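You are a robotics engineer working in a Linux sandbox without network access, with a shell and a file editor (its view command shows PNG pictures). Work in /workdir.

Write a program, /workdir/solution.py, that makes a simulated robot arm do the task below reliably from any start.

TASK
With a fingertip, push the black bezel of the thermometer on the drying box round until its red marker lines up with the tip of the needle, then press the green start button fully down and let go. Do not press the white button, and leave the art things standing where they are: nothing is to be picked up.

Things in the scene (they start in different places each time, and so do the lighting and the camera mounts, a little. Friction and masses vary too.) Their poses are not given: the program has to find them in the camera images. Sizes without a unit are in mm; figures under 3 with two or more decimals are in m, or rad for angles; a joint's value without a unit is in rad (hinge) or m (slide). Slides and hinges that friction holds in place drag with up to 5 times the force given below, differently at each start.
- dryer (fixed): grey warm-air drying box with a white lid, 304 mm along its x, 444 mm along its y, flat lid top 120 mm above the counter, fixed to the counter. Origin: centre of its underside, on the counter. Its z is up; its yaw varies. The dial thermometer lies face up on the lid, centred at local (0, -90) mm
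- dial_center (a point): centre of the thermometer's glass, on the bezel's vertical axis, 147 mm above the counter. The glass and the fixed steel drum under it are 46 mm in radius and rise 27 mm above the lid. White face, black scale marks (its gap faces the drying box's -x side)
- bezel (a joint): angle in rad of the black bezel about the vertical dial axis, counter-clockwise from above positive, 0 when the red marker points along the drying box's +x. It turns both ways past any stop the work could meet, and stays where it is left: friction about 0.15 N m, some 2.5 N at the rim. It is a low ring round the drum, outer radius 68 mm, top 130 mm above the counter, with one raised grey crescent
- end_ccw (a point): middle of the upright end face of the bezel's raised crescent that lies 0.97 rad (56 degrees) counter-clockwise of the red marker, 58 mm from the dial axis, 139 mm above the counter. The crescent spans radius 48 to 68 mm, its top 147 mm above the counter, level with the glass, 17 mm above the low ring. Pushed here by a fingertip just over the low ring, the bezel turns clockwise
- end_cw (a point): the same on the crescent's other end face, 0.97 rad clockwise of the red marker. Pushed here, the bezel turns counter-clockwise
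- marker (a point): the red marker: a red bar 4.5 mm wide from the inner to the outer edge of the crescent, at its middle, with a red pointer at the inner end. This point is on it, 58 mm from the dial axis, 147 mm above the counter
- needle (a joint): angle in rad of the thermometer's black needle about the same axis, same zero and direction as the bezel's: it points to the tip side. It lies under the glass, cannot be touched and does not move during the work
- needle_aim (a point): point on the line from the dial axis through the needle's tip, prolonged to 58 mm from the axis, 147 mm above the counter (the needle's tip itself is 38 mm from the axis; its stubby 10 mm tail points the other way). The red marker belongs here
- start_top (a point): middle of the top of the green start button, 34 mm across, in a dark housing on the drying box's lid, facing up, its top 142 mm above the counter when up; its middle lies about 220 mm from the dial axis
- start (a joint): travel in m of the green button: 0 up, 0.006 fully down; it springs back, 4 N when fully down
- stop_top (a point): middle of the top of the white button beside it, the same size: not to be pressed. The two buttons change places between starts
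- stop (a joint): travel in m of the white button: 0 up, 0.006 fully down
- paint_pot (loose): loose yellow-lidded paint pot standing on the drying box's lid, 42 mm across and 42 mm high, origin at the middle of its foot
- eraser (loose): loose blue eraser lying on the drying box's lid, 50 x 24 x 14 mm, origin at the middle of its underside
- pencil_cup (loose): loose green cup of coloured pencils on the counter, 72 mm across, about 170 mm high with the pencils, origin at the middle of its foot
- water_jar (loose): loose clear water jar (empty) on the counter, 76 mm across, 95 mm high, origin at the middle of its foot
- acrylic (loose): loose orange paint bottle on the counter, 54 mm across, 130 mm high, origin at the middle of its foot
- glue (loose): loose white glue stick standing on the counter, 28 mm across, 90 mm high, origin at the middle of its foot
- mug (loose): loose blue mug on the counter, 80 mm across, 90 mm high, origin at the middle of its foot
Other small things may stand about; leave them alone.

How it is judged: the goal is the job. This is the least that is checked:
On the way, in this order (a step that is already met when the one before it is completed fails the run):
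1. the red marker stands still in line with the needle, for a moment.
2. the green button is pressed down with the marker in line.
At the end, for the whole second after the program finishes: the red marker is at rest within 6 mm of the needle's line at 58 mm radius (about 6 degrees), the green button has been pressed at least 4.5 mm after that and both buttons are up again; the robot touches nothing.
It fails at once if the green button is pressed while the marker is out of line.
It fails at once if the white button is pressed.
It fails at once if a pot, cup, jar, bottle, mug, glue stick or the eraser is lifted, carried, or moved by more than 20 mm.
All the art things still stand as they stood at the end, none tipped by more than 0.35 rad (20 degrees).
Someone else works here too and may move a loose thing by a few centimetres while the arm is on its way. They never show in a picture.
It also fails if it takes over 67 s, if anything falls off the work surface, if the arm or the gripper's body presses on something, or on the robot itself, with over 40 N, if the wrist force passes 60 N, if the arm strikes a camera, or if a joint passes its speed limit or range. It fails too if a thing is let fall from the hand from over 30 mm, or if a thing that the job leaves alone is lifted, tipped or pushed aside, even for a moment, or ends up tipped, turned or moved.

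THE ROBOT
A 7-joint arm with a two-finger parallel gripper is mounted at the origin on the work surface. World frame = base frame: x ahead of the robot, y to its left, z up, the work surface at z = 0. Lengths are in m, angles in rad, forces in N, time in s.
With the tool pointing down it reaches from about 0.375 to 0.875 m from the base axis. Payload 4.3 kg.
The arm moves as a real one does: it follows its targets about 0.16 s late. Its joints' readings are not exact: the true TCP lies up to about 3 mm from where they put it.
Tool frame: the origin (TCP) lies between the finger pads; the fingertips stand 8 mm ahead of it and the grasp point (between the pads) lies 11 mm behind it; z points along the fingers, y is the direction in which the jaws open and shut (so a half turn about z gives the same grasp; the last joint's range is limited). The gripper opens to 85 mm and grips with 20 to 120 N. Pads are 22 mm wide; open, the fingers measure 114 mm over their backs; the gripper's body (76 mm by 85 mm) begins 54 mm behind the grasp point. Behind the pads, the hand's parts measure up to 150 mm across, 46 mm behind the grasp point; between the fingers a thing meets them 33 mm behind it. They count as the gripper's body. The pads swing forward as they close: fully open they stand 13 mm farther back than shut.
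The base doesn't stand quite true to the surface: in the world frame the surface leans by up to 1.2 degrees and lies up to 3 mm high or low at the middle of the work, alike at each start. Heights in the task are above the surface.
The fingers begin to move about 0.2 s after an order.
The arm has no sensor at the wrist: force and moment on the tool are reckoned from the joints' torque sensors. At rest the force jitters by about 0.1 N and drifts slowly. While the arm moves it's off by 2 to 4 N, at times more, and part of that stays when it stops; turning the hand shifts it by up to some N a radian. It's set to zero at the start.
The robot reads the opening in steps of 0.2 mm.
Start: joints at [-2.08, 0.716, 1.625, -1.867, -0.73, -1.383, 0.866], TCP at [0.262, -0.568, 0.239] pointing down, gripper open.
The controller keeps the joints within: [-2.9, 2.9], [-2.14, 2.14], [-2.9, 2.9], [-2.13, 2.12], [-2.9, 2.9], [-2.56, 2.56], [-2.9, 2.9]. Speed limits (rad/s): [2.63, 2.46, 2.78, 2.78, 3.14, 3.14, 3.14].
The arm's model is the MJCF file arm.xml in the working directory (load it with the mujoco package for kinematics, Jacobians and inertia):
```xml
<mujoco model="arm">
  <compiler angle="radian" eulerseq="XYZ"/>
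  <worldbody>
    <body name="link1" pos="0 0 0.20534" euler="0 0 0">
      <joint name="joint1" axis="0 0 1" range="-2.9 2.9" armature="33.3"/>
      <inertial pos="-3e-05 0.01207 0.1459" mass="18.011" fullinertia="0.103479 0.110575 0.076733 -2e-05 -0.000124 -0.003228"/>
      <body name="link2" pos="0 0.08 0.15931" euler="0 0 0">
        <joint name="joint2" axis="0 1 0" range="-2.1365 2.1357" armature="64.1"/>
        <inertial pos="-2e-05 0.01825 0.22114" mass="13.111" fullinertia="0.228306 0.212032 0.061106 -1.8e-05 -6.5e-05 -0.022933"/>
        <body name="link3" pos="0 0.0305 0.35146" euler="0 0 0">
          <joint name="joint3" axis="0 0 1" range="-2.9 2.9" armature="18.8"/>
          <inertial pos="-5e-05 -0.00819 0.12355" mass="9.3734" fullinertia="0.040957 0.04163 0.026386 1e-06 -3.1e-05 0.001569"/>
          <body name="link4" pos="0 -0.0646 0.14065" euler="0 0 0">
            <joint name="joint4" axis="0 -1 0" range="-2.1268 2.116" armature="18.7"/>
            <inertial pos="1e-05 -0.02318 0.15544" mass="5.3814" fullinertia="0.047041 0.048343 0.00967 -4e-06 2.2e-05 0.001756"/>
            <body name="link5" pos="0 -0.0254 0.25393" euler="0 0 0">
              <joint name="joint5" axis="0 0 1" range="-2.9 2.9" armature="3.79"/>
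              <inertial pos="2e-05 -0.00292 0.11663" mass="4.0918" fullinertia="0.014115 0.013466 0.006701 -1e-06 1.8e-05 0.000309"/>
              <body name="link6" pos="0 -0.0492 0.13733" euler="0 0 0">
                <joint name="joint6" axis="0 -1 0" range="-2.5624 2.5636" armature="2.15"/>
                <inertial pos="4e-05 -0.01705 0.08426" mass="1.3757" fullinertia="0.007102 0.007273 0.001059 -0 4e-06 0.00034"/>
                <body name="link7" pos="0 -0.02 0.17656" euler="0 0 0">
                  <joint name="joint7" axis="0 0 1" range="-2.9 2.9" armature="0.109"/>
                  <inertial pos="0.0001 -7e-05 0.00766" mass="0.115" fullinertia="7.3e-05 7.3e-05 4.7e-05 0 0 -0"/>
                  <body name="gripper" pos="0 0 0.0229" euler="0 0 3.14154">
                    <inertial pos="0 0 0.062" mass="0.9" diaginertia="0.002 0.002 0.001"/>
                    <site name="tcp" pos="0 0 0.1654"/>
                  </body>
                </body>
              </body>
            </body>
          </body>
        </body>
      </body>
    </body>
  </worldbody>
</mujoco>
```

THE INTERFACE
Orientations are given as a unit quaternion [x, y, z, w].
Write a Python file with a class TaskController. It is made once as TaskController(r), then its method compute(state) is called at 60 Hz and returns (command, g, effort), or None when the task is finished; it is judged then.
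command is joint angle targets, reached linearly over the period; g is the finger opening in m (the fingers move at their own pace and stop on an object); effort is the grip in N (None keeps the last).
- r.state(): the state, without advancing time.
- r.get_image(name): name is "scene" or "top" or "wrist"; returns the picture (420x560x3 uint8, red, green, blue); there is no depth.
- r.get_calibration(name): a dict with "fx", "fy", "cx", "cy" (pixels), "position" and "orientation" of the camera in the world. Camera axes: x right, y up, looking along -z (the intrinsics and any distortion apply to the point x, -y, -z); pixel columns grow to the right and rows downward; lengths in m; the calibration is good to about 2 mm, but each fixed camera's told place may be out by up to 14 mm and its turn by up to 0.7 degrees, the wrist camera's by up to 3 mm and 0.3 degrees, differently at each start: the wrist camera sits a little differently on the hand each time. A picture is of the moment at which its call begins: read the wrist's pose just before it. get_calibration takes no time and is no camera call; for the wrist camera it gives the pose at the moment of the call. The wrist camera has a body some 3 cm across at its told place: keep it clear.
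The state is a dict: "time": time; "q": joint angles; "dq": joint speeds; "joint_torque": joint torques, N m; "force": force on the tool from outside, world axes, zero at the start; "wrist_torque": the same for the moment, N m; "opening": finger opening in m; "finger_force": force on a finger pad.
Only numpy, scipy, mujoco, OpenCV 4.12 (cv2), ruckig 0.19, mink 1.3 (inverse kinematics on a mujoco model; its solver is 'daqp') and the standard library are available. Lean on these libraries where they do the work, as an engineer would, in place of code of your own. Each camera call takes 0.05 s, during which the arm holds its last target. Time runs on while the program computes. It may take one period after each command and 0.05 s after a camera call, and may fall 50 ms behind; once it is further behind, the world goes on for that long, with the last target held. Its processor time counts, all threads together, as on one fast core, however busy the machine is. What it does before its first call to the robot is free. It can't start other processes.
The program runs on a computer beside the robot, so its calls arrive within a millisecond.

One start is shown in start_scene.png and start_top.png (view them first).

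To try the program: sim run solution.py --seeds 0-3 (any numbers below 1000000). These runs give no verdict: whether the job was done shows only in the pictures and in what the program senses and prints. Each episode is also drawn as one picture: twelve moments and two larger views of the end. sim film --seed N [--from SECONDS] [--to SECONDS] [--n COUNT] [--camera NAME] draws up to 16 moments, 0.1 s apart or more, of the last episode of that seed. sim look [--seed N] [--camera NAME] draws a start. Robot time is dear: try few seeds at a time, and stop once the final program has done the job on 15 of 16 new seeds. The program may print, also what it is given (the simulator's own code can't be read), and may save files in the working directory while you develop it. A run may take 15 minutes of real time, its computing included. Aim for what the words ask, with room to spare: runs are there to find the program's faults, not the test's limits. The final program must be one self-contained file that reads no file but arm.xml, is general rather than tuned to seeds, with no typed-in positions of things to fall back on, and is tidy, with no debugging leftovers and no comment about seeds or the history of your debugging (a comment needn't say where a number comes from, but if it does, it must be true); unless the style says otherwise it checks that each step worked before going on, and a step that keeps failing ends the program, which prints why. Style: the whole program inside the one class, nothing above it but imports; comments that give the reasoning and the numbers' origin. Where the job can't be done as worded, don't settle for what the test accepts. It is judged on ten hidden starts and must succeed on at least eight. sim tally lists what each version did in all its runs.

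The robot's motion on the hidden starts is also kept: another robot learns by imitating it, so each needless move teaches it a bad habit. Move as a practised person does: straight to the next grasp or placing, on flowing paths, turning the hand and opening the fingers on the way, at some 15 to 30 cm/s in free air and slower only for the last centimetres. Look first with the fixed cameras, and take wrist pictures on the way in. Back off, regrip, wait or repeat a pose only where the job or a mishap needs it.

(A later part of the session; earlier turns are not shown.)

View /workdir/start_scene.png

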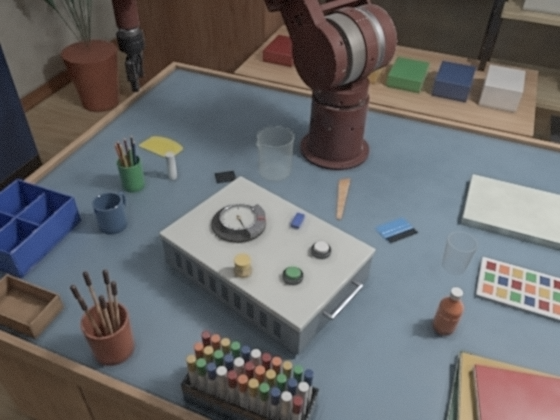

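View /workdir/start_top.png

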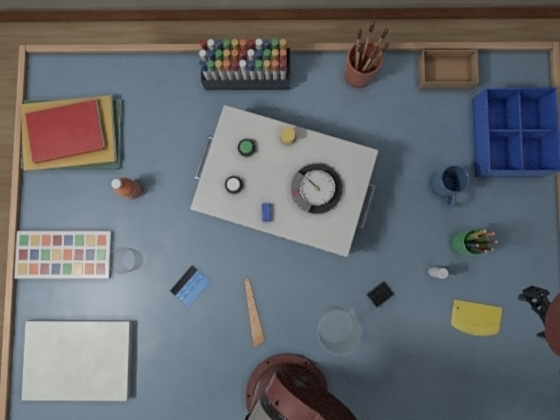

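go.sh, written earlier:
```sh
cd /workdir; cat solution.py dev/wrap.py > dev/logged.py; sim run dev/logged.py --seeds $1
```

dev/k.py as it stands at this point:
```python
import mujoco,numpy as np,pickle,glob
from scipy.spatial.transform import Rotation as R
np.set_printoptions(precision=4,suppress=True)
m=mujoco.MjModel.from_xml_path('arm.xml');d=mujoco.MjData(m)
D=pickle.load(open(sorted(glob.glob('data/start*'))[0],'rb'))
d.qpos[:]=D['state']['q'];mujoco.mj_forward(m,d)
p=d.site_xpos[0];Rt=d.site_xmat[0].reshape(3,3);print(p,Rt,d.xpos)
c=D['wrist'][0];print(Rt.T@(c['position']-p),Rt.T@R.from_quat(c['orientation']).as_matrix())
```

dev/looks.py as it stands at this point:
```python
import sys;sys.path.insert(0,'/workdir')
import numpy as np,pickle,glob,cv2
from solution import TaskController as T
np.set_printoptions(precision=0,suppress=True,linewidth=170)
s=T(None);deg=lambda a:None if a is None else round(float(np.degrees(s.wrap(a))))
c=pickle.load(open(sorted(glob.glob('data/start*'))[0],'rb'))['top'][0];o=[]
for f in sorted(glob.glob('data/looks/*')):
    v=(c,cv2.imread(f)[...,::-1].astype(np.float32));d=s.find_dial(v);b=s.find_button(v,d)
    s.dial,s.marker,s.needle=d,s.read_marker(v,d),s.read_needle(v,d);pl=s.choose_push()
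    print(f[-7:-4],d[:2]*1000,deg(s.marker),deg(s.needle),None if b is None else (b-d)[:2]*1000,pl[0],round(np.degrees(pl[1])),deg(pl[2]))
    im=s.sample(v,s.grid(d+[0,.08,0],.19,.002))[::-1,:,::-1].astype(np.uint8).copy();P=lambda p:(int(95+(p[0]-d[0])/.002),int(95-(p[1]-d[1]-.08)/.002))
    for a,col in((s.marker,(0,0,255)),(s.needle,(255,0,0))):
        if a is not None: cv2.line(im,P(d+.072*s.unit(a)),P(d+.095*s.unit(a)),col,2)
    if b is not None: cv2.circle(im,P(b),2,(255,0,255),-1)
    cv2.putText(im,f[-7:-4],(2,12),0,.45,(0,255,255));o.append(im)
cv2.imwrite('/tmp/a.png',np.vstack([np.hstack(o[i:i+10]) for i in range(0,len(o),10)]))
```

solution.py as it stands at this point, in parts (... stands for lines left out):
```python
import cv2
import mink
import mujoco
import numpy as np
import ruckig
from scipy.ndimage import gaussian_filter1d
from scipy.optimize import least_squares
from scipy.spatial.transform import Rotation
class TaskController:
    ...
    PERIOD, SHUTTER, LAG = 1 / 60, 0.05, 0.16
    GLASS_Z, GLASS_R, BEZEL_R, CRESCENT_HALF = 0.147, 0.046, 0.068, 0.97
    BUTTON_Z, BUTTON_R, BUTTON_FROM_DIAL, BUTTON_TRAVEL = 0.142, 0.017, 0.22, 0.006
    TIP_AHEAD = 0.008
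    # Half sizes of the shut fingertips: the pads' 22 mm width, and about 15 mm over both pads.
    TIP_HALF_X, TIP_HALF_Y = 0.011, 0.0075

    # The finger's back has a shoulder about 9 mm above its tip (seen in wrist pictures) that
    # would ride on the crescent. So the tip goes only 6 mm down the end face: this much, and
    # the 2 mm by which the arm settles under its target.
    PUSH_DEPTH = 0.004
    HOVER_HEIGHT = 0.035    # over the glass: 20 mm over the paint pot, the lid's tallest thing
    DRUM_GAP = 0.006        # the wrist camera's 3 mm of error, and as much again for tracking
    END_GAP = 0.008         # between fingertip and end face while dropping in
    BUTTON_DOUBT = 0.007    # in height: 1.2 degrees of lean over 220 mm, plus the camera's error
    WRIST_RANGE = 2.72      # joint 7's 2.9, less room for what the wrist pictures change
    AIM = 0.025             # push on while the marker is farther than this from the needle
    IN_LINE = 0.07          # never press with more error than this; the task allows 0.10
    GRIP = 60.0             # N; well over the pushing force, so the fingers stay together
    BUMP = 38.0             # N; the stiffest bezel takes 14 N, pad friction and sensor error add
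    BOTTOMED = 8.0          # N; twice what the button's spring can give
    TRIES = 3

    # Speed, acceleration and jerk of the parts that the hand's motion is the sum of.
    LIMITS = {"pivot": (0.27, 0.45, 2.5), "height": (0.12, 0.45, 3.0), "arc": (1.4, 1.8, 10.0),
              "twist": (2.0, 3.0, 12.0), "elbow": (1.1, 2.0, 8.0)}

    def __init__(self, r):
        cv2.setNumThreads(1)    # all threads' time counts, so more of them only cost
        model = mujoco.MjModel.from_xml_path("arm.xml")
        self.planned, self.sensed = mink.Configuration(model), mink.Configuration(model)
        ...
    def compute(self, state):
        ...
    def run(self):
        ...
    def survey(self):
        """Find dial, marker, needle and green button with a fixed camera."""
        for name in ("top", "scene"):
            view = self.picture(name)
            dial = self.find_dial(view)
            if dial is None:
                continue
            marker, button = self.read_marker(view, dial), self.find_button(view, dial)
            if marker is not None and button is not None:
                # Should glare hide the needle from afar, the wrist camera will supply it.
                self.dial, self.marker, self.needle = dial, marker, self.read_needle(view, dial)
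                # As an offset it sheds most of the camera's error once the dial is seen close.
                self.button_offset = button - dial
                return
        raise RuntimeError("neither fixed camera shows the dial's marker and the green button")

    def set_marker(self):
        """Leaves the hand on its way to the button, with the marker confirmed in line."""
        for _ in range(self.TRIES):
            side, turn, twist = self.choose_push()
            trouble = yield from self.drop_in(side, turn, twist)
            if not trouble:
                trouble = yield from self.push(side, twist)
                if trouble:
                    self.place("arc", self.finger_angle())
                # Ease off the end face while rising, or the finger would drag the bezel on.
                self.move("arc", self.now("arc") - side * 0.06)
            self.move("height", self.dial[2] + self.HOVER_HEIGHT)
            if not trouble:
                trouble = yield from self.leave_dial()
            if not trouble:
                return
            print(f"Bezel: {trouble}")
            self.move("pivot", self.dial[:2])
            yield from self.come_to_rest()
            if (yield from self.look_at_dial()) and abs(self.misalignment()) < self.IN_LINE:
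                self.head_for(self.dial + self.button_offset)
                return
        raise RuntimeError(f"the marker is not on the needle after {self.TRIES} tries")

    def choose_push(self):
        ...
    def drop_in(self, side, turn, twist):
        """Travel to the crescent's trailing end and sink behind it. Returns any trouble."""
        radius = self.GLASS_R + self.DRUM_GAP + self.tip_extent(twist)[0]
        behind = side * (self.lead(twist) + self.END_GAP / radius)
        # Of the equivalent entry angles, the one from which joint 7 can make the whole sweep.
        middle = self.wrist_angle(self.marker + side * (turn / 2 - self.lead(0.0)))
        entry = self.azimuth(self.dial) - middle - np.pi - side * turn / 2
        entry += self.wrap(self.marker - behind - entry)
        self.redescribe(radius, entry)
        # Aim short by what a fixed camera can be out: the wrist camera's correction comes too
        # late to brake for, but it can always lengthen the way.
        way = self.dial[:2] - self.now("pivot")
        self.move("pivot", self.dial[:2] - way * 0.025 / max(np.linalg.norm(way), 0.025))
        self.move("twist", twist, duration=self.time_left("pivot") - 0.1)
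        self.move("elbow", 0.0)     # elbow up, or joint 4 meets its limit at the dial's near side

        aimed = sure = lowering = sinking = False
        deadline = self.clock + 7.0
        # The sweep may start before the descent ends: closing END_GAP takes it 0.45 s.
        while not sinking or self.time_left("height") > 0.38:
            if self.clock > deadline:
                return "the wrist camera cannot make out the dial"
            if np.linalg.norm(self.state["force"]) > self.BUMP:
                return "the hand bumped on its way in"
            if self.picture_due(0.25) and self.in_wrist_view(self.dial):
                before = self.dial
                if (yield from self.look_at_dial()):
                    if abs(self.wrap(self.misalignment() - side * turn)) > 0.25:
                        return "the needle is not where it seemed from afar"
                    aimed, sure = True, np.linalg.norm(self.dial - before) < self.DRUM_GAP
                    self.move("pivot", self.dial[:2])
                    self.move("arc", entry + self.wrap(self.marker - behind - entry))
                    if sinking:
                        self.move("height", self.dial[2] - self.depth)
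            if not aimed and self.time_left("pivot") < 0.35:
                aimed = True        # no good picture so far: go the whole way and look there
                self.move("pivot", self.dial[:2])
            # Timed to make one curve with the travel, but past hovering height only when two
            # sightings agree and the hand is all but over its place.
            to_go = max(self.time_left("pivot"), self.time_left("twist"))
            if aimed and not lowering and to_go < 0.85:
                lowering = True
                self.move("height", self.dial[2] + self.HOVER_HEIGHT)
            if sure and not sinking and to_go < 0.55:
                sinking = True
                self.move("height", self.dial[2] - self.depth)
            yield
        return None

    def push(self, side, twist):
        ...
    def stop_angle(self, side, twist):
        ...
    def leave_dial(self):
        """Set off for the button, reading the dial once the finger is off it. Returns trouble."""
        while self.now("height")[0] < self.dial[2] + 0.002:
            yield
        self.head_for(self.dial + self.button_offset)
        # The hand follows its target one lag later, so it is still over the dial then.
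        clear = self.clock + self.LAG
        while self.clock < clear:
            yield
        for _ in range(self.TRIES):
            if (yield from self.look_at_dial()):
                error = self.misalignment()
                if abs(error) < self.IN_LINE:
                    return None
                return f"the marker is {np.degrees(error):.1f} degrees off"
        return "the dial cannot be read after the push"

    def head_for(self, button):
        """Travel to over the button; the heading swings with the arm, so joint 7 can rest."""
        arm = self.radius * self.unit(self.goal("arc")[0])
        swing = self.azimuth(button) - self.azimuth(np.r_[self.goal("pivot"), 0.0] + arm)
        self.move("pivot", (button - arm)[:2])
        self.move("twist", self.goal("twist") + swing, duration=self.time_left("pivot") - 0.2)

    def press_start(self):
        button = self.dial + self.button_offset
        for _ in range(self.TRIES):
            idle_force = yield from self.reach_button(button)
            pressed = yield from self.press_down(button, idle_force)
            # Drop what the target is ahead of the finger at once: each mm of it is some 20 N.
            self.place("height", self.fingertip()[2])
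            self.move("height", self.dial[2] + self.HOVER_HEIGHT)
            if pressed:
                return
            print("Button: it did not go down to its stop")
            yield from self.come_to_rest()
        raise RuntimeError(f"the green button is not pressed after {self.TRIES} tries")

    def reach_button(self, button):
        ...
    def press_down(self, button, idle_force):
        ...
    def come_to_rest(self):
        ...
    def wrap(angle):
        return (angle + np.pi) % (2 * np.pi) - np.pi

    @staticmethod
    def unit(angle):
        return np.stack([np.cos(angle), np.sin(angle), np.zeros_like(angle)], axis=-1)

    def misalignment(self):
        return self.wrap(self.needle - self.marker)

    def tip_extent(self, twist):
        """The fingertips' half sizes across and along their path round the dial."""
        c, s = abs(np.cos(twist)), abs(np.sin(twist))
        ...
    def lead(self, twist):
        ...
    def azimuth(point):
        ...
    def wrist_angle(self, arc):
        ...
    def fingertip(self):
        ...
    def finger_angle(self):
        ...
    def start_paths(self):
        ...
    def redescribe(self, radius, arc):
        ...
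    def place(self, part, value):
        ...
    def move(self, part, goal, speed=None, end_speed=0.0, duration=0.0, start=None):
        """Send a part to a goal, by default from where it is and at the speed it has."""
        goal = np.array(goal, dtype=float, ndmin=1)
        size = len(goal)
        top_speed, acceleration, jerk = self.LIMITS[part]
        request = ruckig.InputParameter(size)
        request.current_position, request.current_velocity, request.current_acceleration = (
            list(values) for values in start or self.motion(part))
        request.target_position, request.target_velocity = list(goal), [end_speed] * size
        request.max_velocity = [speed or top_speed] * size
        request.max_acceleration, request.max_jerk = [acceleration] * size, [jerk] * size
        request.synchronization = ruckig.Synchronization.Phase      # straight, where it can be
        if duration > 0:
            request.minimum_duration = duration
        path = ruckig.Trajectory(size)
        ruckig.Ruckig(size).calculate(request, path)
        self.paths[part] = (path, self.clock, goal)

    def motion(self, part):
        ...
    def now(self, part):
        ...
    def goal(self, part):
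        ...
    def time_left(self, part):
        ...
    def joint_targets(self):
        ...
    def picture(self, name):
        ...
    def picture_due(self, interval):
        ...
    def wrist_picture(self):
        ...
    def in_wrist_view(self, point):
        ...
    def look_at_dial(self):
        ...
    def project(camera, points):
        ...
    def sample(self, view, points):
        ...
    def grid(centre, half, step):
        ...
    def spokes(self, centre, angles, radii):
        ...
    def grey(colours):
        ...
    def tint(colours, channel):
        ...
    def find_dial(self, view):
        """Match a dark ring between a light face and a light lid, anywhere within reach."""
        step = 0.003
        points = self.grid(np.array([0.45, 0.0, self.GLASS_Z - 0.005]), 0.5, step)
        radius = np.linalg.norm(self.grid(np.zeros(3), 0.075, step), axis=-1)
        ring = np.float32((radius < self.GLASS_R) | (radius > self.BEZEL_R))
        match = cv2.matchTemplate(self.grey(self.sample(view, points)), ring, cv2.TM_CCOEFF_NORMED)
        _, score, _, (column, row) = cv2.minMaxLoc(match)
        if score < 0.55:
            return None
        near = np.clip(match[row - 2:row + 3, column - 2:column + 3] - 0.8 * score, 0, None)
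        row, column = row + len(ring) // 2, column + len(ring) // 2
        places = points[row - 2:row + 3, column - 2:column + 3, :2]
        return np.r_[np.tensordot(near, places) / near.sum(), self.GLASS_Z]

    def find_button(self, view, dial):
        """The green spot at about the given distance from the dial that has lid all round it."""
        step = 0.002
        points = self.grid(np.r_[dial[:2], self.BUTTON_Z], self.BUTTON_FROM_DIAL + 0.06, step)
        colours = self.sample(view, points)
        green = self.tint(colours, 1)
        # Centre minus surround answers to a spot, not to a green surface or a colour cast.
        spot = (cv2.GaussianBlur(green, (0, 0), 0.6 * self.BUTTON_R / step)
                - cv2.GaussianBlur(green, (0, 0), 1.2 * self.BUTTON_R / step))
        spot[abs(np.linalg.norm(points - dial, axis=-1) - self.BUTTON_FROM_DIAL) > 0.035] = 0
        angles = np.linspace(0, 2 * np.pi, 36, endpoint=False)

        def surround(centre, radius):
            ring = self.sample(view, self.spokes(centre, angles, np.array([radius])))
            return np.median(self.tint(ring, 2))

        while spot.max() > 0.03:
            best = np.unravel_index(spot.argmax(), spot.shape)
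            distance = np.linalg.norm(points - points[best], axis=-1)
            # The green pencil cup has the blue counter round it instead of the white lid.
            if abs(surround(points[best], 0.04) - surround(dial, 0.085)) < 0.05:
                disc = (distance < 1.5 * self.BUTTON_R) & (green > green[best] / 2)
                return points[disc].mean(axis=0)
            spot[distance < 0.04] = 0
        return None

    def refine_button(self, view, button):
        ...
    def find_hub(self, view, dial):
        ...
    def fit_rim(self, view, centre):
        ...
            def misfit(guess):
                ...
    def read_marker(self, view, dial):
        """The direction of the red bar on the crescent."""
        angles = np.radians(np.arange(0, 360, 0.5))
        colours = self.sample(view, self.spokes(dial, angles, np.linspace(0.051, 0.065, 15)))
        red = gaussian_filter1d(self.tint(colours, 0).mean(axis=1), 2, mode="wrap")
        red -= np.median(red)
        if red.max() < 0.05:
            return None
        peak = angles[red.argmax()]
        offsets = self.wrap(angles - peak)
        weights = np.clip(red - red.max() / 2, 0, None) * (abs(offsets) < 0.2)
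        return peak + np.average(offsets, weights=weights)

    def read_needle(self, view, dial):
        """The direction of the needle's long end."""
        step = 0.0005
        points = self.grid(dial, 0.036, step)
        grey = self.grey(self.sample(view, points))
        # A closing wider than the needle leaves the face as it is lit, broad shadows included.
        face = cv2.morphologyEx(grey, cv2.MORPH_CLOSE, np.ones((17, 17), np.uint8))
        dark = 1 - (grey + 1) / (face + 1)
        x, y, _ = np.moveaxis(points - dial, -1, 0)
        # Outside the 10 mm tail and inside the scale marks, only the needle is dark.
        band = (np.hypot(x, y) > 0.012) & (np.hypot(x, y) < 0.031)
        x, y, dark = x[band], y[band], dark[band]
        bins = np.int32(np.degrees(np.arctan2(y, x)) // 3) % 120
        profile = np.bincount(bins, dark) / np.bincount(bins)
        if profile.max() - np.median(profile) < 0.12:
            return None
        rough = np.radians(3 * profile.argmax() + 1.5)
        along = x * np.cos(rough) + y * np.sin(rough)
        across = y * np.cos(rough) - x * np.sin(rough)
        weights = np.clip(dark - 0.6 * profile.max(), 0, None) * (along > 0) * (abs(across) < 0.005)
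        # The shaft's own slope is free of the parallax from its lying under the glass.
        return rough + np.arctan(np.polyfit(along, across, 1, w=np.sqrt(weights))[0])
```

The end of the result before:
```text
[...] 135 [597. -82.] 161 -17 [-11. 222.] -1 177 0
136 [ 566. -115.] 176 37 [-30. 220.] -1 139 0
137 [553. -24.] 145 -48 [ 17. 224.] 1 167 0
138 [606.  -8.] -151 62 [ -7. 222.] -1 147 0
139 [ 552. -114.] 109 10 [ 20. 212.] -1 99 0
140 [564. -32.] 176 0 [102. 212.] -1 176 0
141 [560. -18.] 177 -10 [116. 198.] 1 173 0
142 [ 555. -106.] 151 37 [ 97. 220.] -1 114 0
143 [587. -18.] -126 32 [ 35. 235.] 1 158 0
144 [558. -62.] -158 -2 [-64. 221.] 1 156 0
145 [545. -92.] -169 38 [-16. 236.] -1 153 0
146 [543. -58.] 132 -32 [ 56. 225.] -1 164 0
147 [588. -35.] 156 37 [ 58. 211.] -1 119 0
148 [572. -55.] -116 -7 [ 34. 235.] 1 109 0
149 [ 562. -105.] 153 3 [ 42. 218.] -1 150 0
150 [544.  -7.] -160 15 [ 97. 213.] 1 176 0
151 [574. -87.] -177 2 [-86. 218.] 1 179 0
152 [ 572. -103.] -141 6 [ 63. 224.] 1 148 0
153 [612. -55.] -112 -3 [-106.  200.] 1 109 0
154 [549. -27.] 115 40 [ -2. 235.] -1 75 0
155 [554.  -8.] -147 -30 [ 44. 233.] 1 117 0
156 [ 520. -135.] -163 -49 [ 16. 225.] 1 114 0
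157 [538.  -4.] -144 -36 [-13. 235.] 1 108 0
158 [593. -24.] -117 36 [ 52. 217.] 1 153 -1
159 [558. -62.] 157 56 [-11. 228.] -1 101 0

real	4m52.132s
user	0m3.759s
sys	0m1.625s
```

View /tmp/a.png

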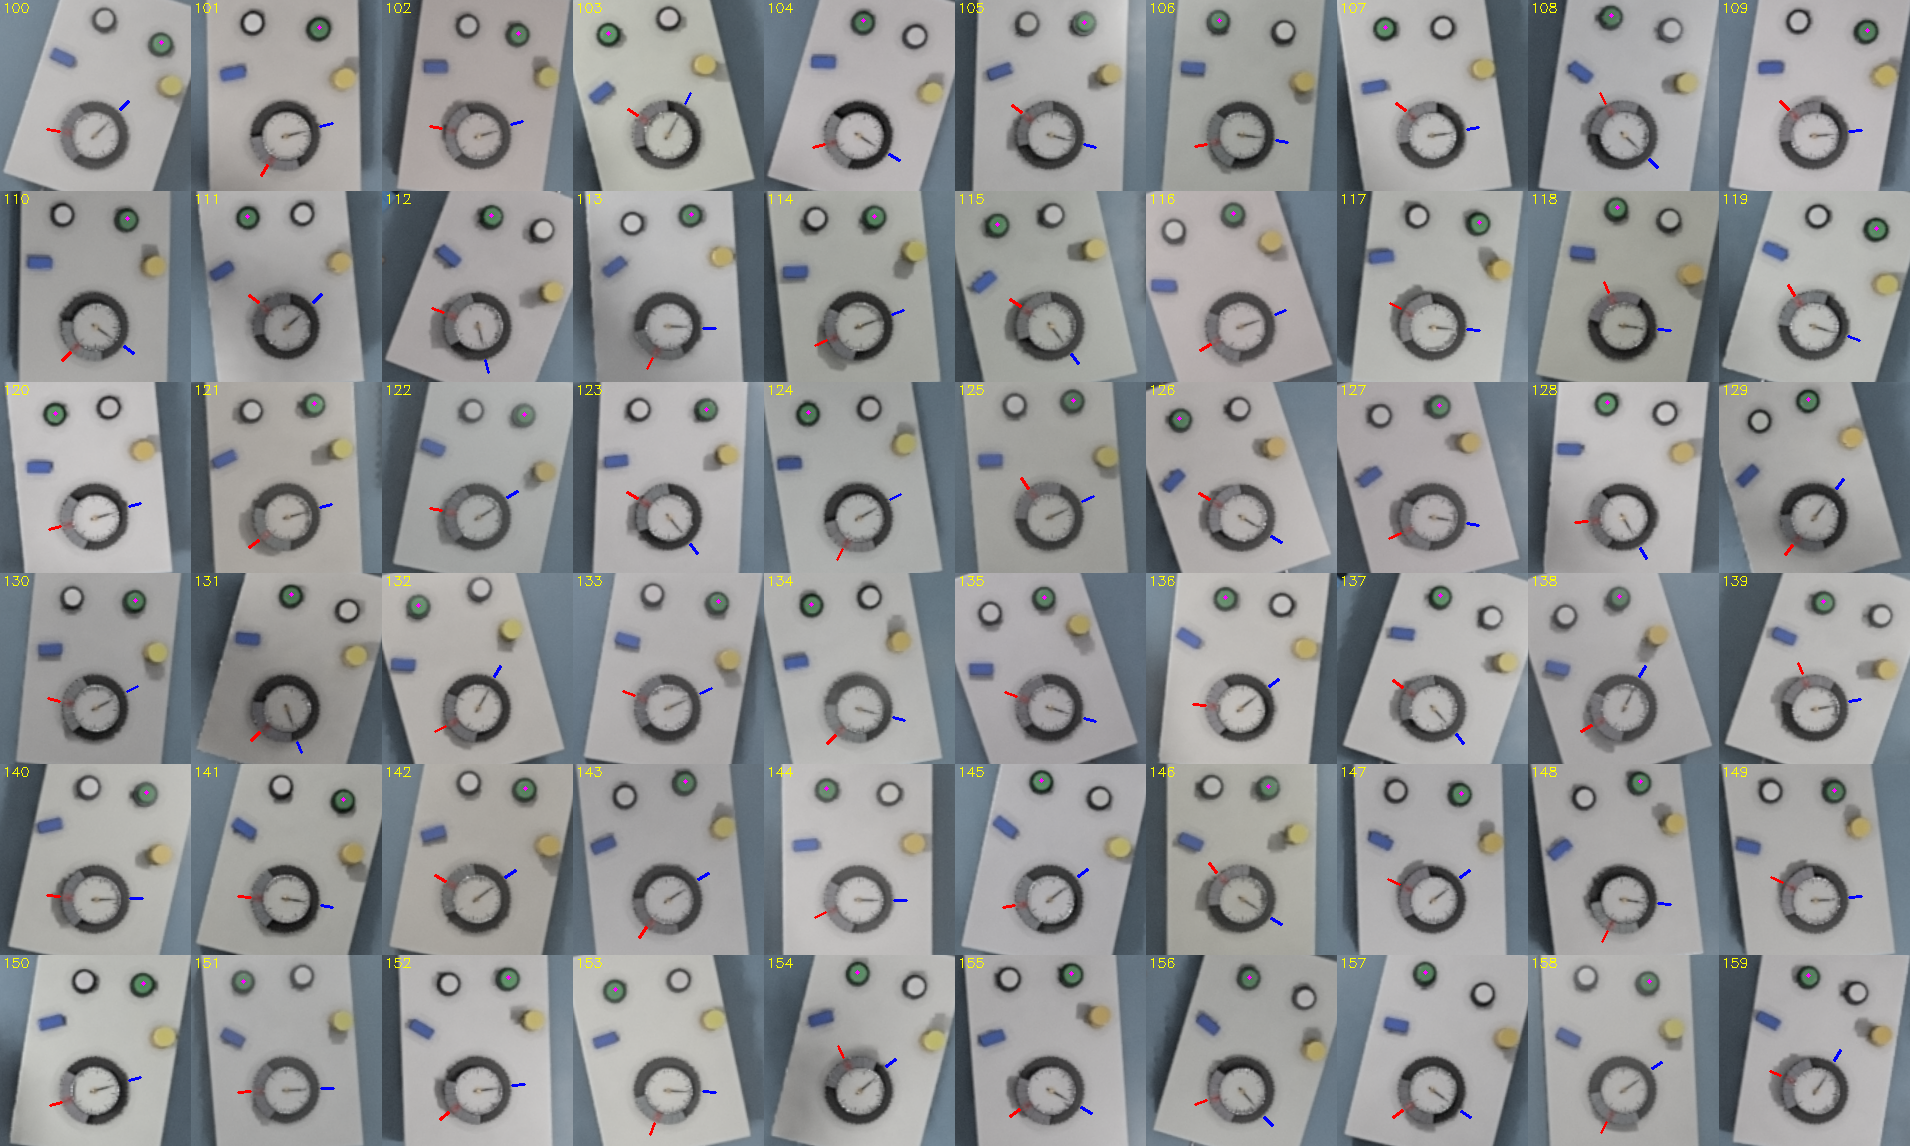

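```bash
cd /workdir; cat > dev/margin.py <<'E'
import numpy as np,pickle,glob,cv2
src=open('solution.py').read()
src=src.replace("        if score < 0.55:","        M['dial'].append(score)\n        if score < 0.55:").replace("        if red.max() <","        M['marker'].append(red.max())\n        if red.max() <").replace("        if profile.max() -","        M['needle'].append(profile.max()-np.median(profile))\n        if profile.max() -").replace("            # The green pencil","            M['spot'].append(spot.max());M['sur'].append(abs(surround(points[best], 0.04) - surround(dial, 0.085)))\n            # The green pencil")
import collections;M=collections.defaultdict(list);exec(src);s=TaskController(None)
c=pickle.load(open(sorted(glob.glob('data/start*'))[0],'rb'))['top'][0]
for f in sorted(glob.glob('data/looks/*')):
    v=(c,cv2.imread(f)[...,::-1].astype(np.float32));d=s.find_dial(v);s.find_button(v,d);s.read_marker(v,d);s.read_needle(v,d)
for k in M: print(k,np.sort(M[k])[[0,1,2,30,-1]].round(3))
E
python dev/margin.py; for i in 108 156 158 129; do bash dev/go.sh $i | grep -v -e '1 run'; done; python dev/summ.py 4
```

View /tmp/a.png

View /tmp/b.png

```text
dial [0.753 0.768 0.773 0.841 0.884]
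spot [0.054 0.064 0.068 0.102 0.116]
sur [0.    0.    0.    0.001 0.003]
marker [0.128 0.13  0.146 0.201 0.255]
needle [0.277 0.285 0.286 0.367 0.441]
seed 108: ran (11.2 s)
  peaks (forces smoothed over 0.04 s; joint_speed as a share of its limit): {'wrist_N': 32.27, 'joint_speed': 0.57}
seed 108 drawn, picture: /workdir/pics/film_27_108.png
seed 156: ran (10.65 s)
  peaks (forces smoothed over 0.04 s; joint_speed as a share of its limit): {'wrist_N': 24.47, 'joint_speed': 0.57}
seed 156 drawn, picture: /workdir/pics/film_28_156.png
seed 158: ran (11.68 s)
  peaks (forces smoothed over 0.04 s; joint_speed as a share of its limit): {'wrist_N': 17.67, 'joint_speed': 0.57}
seed 158 drawn, picture: /workdir/pics/film_29_158.png
seed 129: ran (11.25 s)
  peaks (forces smoothed over 0.04 s; joint_speed as a share of its limit): {'wrist_N': 22.73, 'joint_speed': 0.64}
seed 129 drawn, picture: /workdir/pics/film_30_129.png
T 9.9 plans 1 side -1 turn 162 tw 6 toperr [-4.7 -5.4] looks ++++++++++ err -0.6 r 61.4-65.9 hmin -5.8 z 145.1 F 31 q4 -1.98 q7 2.72 maxgap 0.067
      btn  prior err None bottom rel dial -8.8 [np.True_] press t 1.03 Fz 21.0
T 9.3 plans 1 side 1 turn 114 tw -0 toperr [  3.  -11.7] looks +++++++++ err -1.4 r 62.5-65.3 hmin -5.9 z 144.9 F 26 q4 -1.99 q7 1.58 maxgap 0.067
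      btn ++ prior err [0.5 5.5] bottom rel dial -9.3 [np.True_] press t 1.1 Fz 24.0
T 10.4 plans 1 side 1 turn 152 tw -4 toperr [-12.4  -8. ] looks -++++++++++ err -0.9 r 60.4-65.1 hmin -6.2 z 147.1 F 14 q4 -1.99 q7 2.65 maxgap 0.067
      btn ++ prior err [-1.9  0.3] bottom rel dial -9.9 [np.True_] press t 1.19 Fz 19.0
T 9.9 plans 1 side -1 turn 181 tw -0 toperr [-10.3   3. ] looks +++++++++++ err -0.7 r 60.2-65.5 hmin -5.8 z 145.3 F 13 q4 -1.91 q7 2.31 maxgap 0.067
      btn  prior err None bottom rel dial -9.2 [np.True_] press t 1.08 Fz 24.0
```

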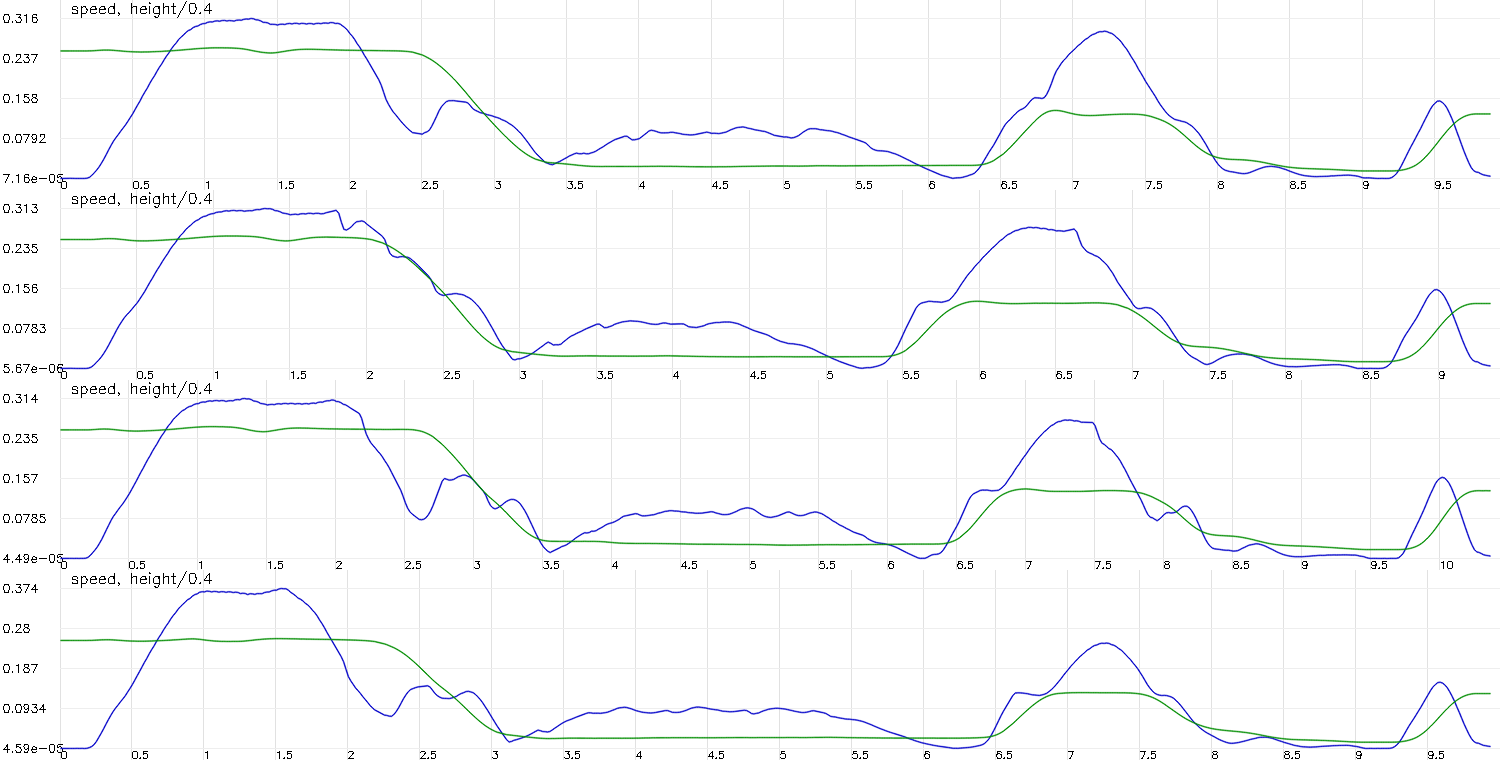

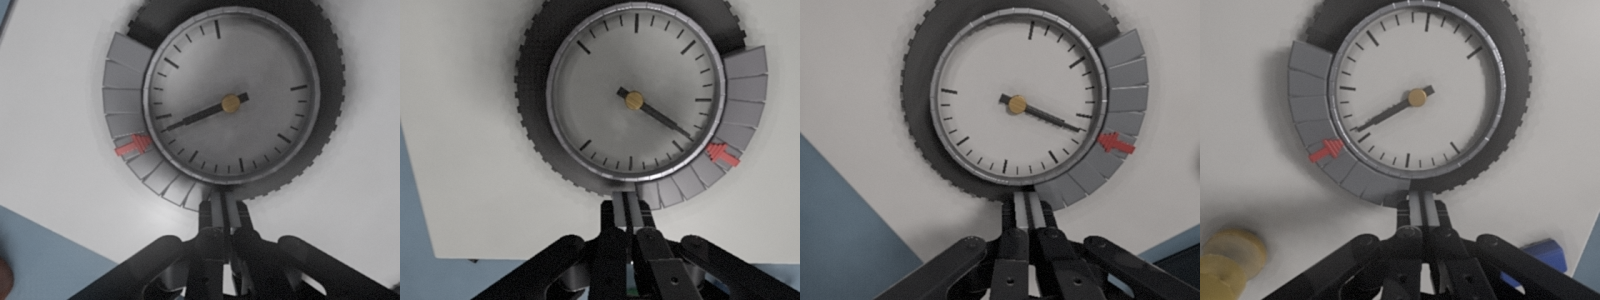

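```bash
cd /workdir; python - <<'E'
s=open('solution.py').read()
def rep(a,b,n=1):
    global s
    assert s.count(a)==n,(a,s.count(a))
    s=s.replace(a,b)
rep("goes only 6 mm down","goes only 5 mm down")
rep("PUSH_DEPTH = 0.004","PUSH_DEPTH = 0.003")
s=s.replace("self.dial[2]","self.glass_height()")
rep("self.head_for(self.dial + self.button_offset)","self.head_for_button()",2)
rep('''    def head_for(self, button):
        """Travel to over the button; the heading swings with the arm, so joint 7 can rest."""
''','''    def head_for_button(self):
        """Travel to over the button; the heading swings with the arm, so joint 7 can rest."""
        button = self.button_place()
''')
rep("        button = self.dial + self.button_offset\n","        button = self.button_place()\n")
rep("self.button_offset = button - dial","self.button_offset = (button - dial)[:2]")
rep('''    def misalignment(self):''','''    def glass_height(self):
        """The measured and the stated height are each good to about 3 mm; their mean is better."""
        return (self.dial[2] + self.GLASS_Z) / 2

    def button_place(self):
        return np.r_[self.dial[:2] + self.button_offset,
                     self.glass_height() + self.BUTTON_Z - self.GLASS_Z]

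    def misalignment(self):''')
rep('"pivot": (0.27,','"pivot": (0.29,')
rep('''        request = ruckig.InputParameter(size)
        request.current_position, request.current_velocity, request.current_acceleration = (
            list(values) for values in start or self.motion(part))
''','''        start = start or self.motion(part)
        # Ruckig limits each axis by itself; scaled so, the limit holds along a diagonal too.
        way = abs(goal - start[0]) + 1e-9
        top_speed *= way.max() / np.linalg.norm(way)
        request = ruckig.InputParameter(size)
        request.current_position, request.current_velocity, request.current_acceleration = (
            list(values) for values in start)
''')
rep("while spot.max() > 0.03:","while spot.max() > 0.025:")
open('solution.py','w').write(s)
E
cat > dev/fault.py <<'E'

_L = TaskController
class TaskController(_L):
    def survey(s):
        super().survey()
        if FAULT=='slip': s.depth=-0.004
        if FAULT=='blind': s.needle=None
    def stop_angle(s,side,tw):
        o=super().stop_angle(side,tw)
        if FAULT=='over' and sum(e[1]=='plan' for e in s.ev)==1: o+=side*.15
        return o
E
for c in slip:3 blind:5 over:4; do (cat solution.py dev/wrap.py; echo "FAULT='${c%:*}'"; cat dev/fault.py) > dev/faulty.py; sim run dev/faulty.py --seeds ${c#*:} | grep -v '1 run'; done; python dev/summ.py 3; cp /tmp/a.png /tmp/c.png; for k in -3 -2 -1; do python dev/show.py $k; done
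```

View /tmp/c.png

```text
seed 3: ran (16.63 s)
  peaks (forces smoothed over 0.04 s; joint_speed as a share of its limit): {'wrist_N': 18.95, 'joint_speed': 0.55}
  printed:
    Bezel: the fingertip slipped over the crescent
    Bezel: the fingertip slipped over the crescent
seed 3 drawn, picture: /workdir/pics/film_31_3.png
seed 5: ran (13.02 s)
  peaks (forces smoothed over 0.04 s; joint_speed as a share of its limit): {'wrist_N': 21.01, 'joint_speed': 0.71}
  printed:
    Bezel: the needle is not where it seemed from afar
seed 5 drawn, picture: /workdir/pics/film_32_5.png
seed 4: ran (17.57 s)
  peaks (forces smoothed over 0.04 s; joint_speed as a share of its limit): {'wrist_N': 22.98, 'joint_speed': 0.69}
  printed:
    Bezel: the marker is 8.6 degrees off
seed 4 drawn, picture: /workdir/pics/film_33_4.png
T 15.3 plans 3 side 1 turn 133 tw -0 toperr [-2.3 -8.6] looks ++++++++++++++++++++ err -0.6 r 60.6-67.0 hmin -4.8 z 147.2 F 17 q4 -1.97 q7 1.46 maxgap 0.067
      btn ++ prior err [-0.7  1.8] bottom rel dial -11.0 [np.True_] press t 1.35 Fz 17.0
T 11.7 plans 2 side -1 turn 180 tw -0 toperr [-7.9 -0.9] looks ++++-+++++++++ err -0.8 r 63.8-66.9 hmin -4.4 z 144.7 F 13 q4 -1.93 q7 2.45 maxgap 0.067
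      btn ++ prior err [-5.   3.2] bottom rel dial -9.8 [np.True_] press t 1.35 Fz 22.0
T 16.2 plans 2 side -1 turn 150 tw 0 toperr [-12.2   3.1] looks +++++++++++++++++++++ err 0.3 r 61.1-65.1 hmin -3.9 z 143.4 F 20 q4 -1.97 q7 2.35 maxgap 0.067
      btn ++ prior err [-2.8  4.2] bottom rel dial -7.2 [np.True_] press t 1.05 Fz 24.0
0.0 plan (1, np.float64(2.328772029906176), np.float64(-0.0)) [ 563.7 -119.3  147. ] 175.6 -51.0
2.13 look True [ 565.1 -116.7  151. ] m 175.6 n -49.6 err 134.8 | r 88.1 h 81.1 lead -34.7
2.43 look True [ 565.9 -114.6  150.3] m 175.6 n -50.0 err 134.4 | r 45.4 h 80.5 lead 14.2
2.73 look True [ 566.2 -113.5  148.9] m 175.6 n -50.3 err 134.1 | r 56.6 h 58.2 lead 60.0
2.87 push
3.28 look True [ 565.9 -113.2  147.7] m 175.5 n -50.0 err 134.5 | r 62.1 h 4.8 lead 68.2
3.83 look True [ 566.4 -112.9  147.6] m 175.5 n -50.0 err 134.5 | r 65.1 h 2.5 lead 46.2
4.73 look True [ 566.6 -113.   148.3] m 175.5 n -50.2 err 134.3 | r 62.4 h 35.2 lead 49.8
4.73 plan (1, np.float64(2.344608486127762), np.float64(-0.0)) [ 566.6 -113.   148.3] 175.5 -50.2
5.03 look True [ 566.6 -113.   148.2] m 175.5 n -49.8 err 134.7 | r 63.1 h 34.5 lead 50.0
5.33 look True [ 566.6 -113.   148.1] m 175.6 n -49.8 err 134.6 | r 61.5 h 34.6 lead 66.4
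5.57 push
5.88 look True [ 565.9 -113.2  147.6] m 175.5 n -50.3 err 134.2 | r 63.0 h 6.2 lead 72.0
6.43 look True [ 566.3 -112.9  147.5] m 175.5 n -50.2 err 134.4 | r 65.4 h -1.1 lead 51.4
7.37 look True [ 566.5 -113.1  148.3] m 175.5 n -49.8 err 134.7 | r 62.7 h 35.2 lead 55.0
7.37 plan (1, np.float64(2.3504427521201263), np.float64(-0.0)) [ 566.5 -113.1  148.3] 175.5 -49.8
7.67 look True [ 566.5 -113.   148.3] m 175.5 n -50.2 err 134.3 | r 63.4 h 34.2 lead 55.2
7.97 look True [ 566.5 -113.   148.1] m 175.5 n -50.4 err 134.1 | r 62.5 h 34.4 lead 69.3
8.13 push
8.52 look True [ 565.8 -113.1  147.4] m 175.5 n -50.2 err 134.3 | r 64.2 h -1.3 lead 69.4
9.07 look True [ 566.4 -112.9  147.4] m -171.2 n -50.1 err 121.1 | r 65.9 h -4.3 lead 61.1
9.62 look True [ 567.  -112.1  147.2] m -128.9 n -50.8 err 78.1 | r 65.6 h -4.4 lead 60.9
10.17 look True [ 566.5 -111.2  147.2] m -86.5 n -50.8 err 35.7 | r 64.0 h -4.6 lead 61.0
10.72 look True [ 566.  -110.7  147.2] m -53.6 n -49.7 err 3.9 | r 60.9 h -4.8 lead 62.0
10.87 look True [ 565.9 -110.7  147.2] m -49.9 n -50.0 err -0.1 | r 60.7 h -4.7 lead 62.1
11.28 look True [ 565.9 -110.7  147.2] m -49.1 n -49.7 err -0.6 | r 61.0 h -0.5 lead 64.7
12.28 button [612.1 112.3 142.1] [611.2 112.5] [586.4  10.  184.2]
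12.63 button [611.2 112.5 142.1] [611.2 113.7] [604.7  89.  182.4]
13.02 press
14.37 pressed True [611.5 114.  136.2]
gaps [827  23] [17. 67.]
0.0 plan (-1, np.float64(2.6168014588388333), np.float64(0.0)) [563.8 -68.  147. ] 147.9 -2.1
2.2 look True [577.8 -72.3 148.2] m 149.0 n -2.1 err -151.1 | r 121.9 h 83.0 lead -73.7
2.5 look True [578.1 -71.5 146.6] m 148.8 n -2.8 err -151.6 | r 93.8 h 80.1 lead -68.3
2.8 look True [578.5 -71.5 144.9] m 148.7 n -3.1 err -151.8 | r 70.7 h 47.9 lead -71.7
2.92 push
3.35 look True [578.5 -71.6 143.8] m 148.8 n -3.1 err -151.9 | r 64.0 h -0.7 lead -68.5
3.9 look True [578.9 -72.2 144. ] m 129.6 n -3.1 err -132.7 | r 63.9 h -2.9 lead -62.0
4.45 look True [578.6 -73.3 144.1] m 87.1 n -3.1 err -90.3 | r 65.0 h -2.8 lead -61.6
5.0 look True [577.6 -74.  143.9] m 44.1 n -3.1 err -47.1 | r 63.5 h -3.2 lead -61.7
5.55 look True [576.4 -73.9 143.8] m 3.0 n -2.9 err -5.9 | r 64.3 h -3.4 lead -61.8
5.97 look True [576.1 -73.6 143.8] m -10.8 n -3.0 err 7.9 | r 64.0 h -3.2 lead -62.0
6.4 look True [576.1 -73.8 144. ] m -11.5 n -2.9 err 8.6 | r 61.7 h 0.9 lead -64.3
7.77 look True [577.2 -74.2 144.7] m -11.5 n -2.6 err 8.8 | r 63.0 h 35.8 lead -63.3
7.77 plan (1, np.float64(0.15443412268414836), np.float64(-0.0)) [577.2 -74.2 144.7] -11.5 -2.6
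8.07 look True [577.3 -74.2 144.8] m -11.5 n -2.8 err 8.7 | r 62.4 h 35.6 lead -63.0
8.37 look True [577.7 -75.  144.9] m -11.3 n -2.8 err 8.5 | r 42.0 h 35.2 lead -48.5
9.5 look True [580.3 -73.  144.5] m -11.6 n -3.2 err 8.4 | r 65.0 h 35.8 lead 72.4
9.8 look True [579.2 -71.6 144.1] m -12.0 n -2.7 err 9.2 | r 66.5 h 36.2 lead 71.1
10.1 look True [577.8 -71.1 144.2] m -11.9 n -2.7 err 9.2 | r 67.2 h 36.1 lead 70.1
10.38 push
10.65 look True [576.7 -71.  143.7] m -12.0 n -2.8 err 9.2 | r 66.0 h 8.5 lead 69.2
11.2 look True [576.2 -71.  143.6] m -11.5 n -2.9 err 8.6 | r 62.1 h -3.3 lead 62.0
11.75 look True [576.1 -71.1 143.4] m -9.2 n -2.8 err 6.4 | r 62.3 h -3.4 lead 61.9
12.15 look True [576.  -71.1 143.5] m -3.9 n -2.8 err 1.1 | r 62.2 h -3.5 lead 61.9
12.58 look True [576.  -71.2 143.4] m -3.2 n -2.9 err 0.3 | r 60.9 h 1.0 lead 63.7
13.47 button [588.7 145.5 140.2] [586.2 146.8] [594.5  18.8 181.3]
13.82 button [586.2 146.8 140.2] [585.7 149.5] [587.4 107.4 180.8]
14.25 press
15.3 pressed True [585.9 149.8 136.3]
gaps [879  24] [17. 67.]
Traceback (most recent call last):
  File "/workdir/dev/show.py", line 8, in <module>
    elif e[1]=='plan': print(e[0],'plan',e[2],e[3]*1000,W(e[4]),W(e[5]))
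                                                                ~^^^^^^
  File "/workdir/dev/show.py", line 4, in <lambda>
    W=lambda a:round(float(np.degrees((a+np.pi)%(2*np.pi)-np.pi)),1)
                                       ~^~~~~~
TypeError: unsupported operand type(s) for +: 'NoneType' and 'float'
```

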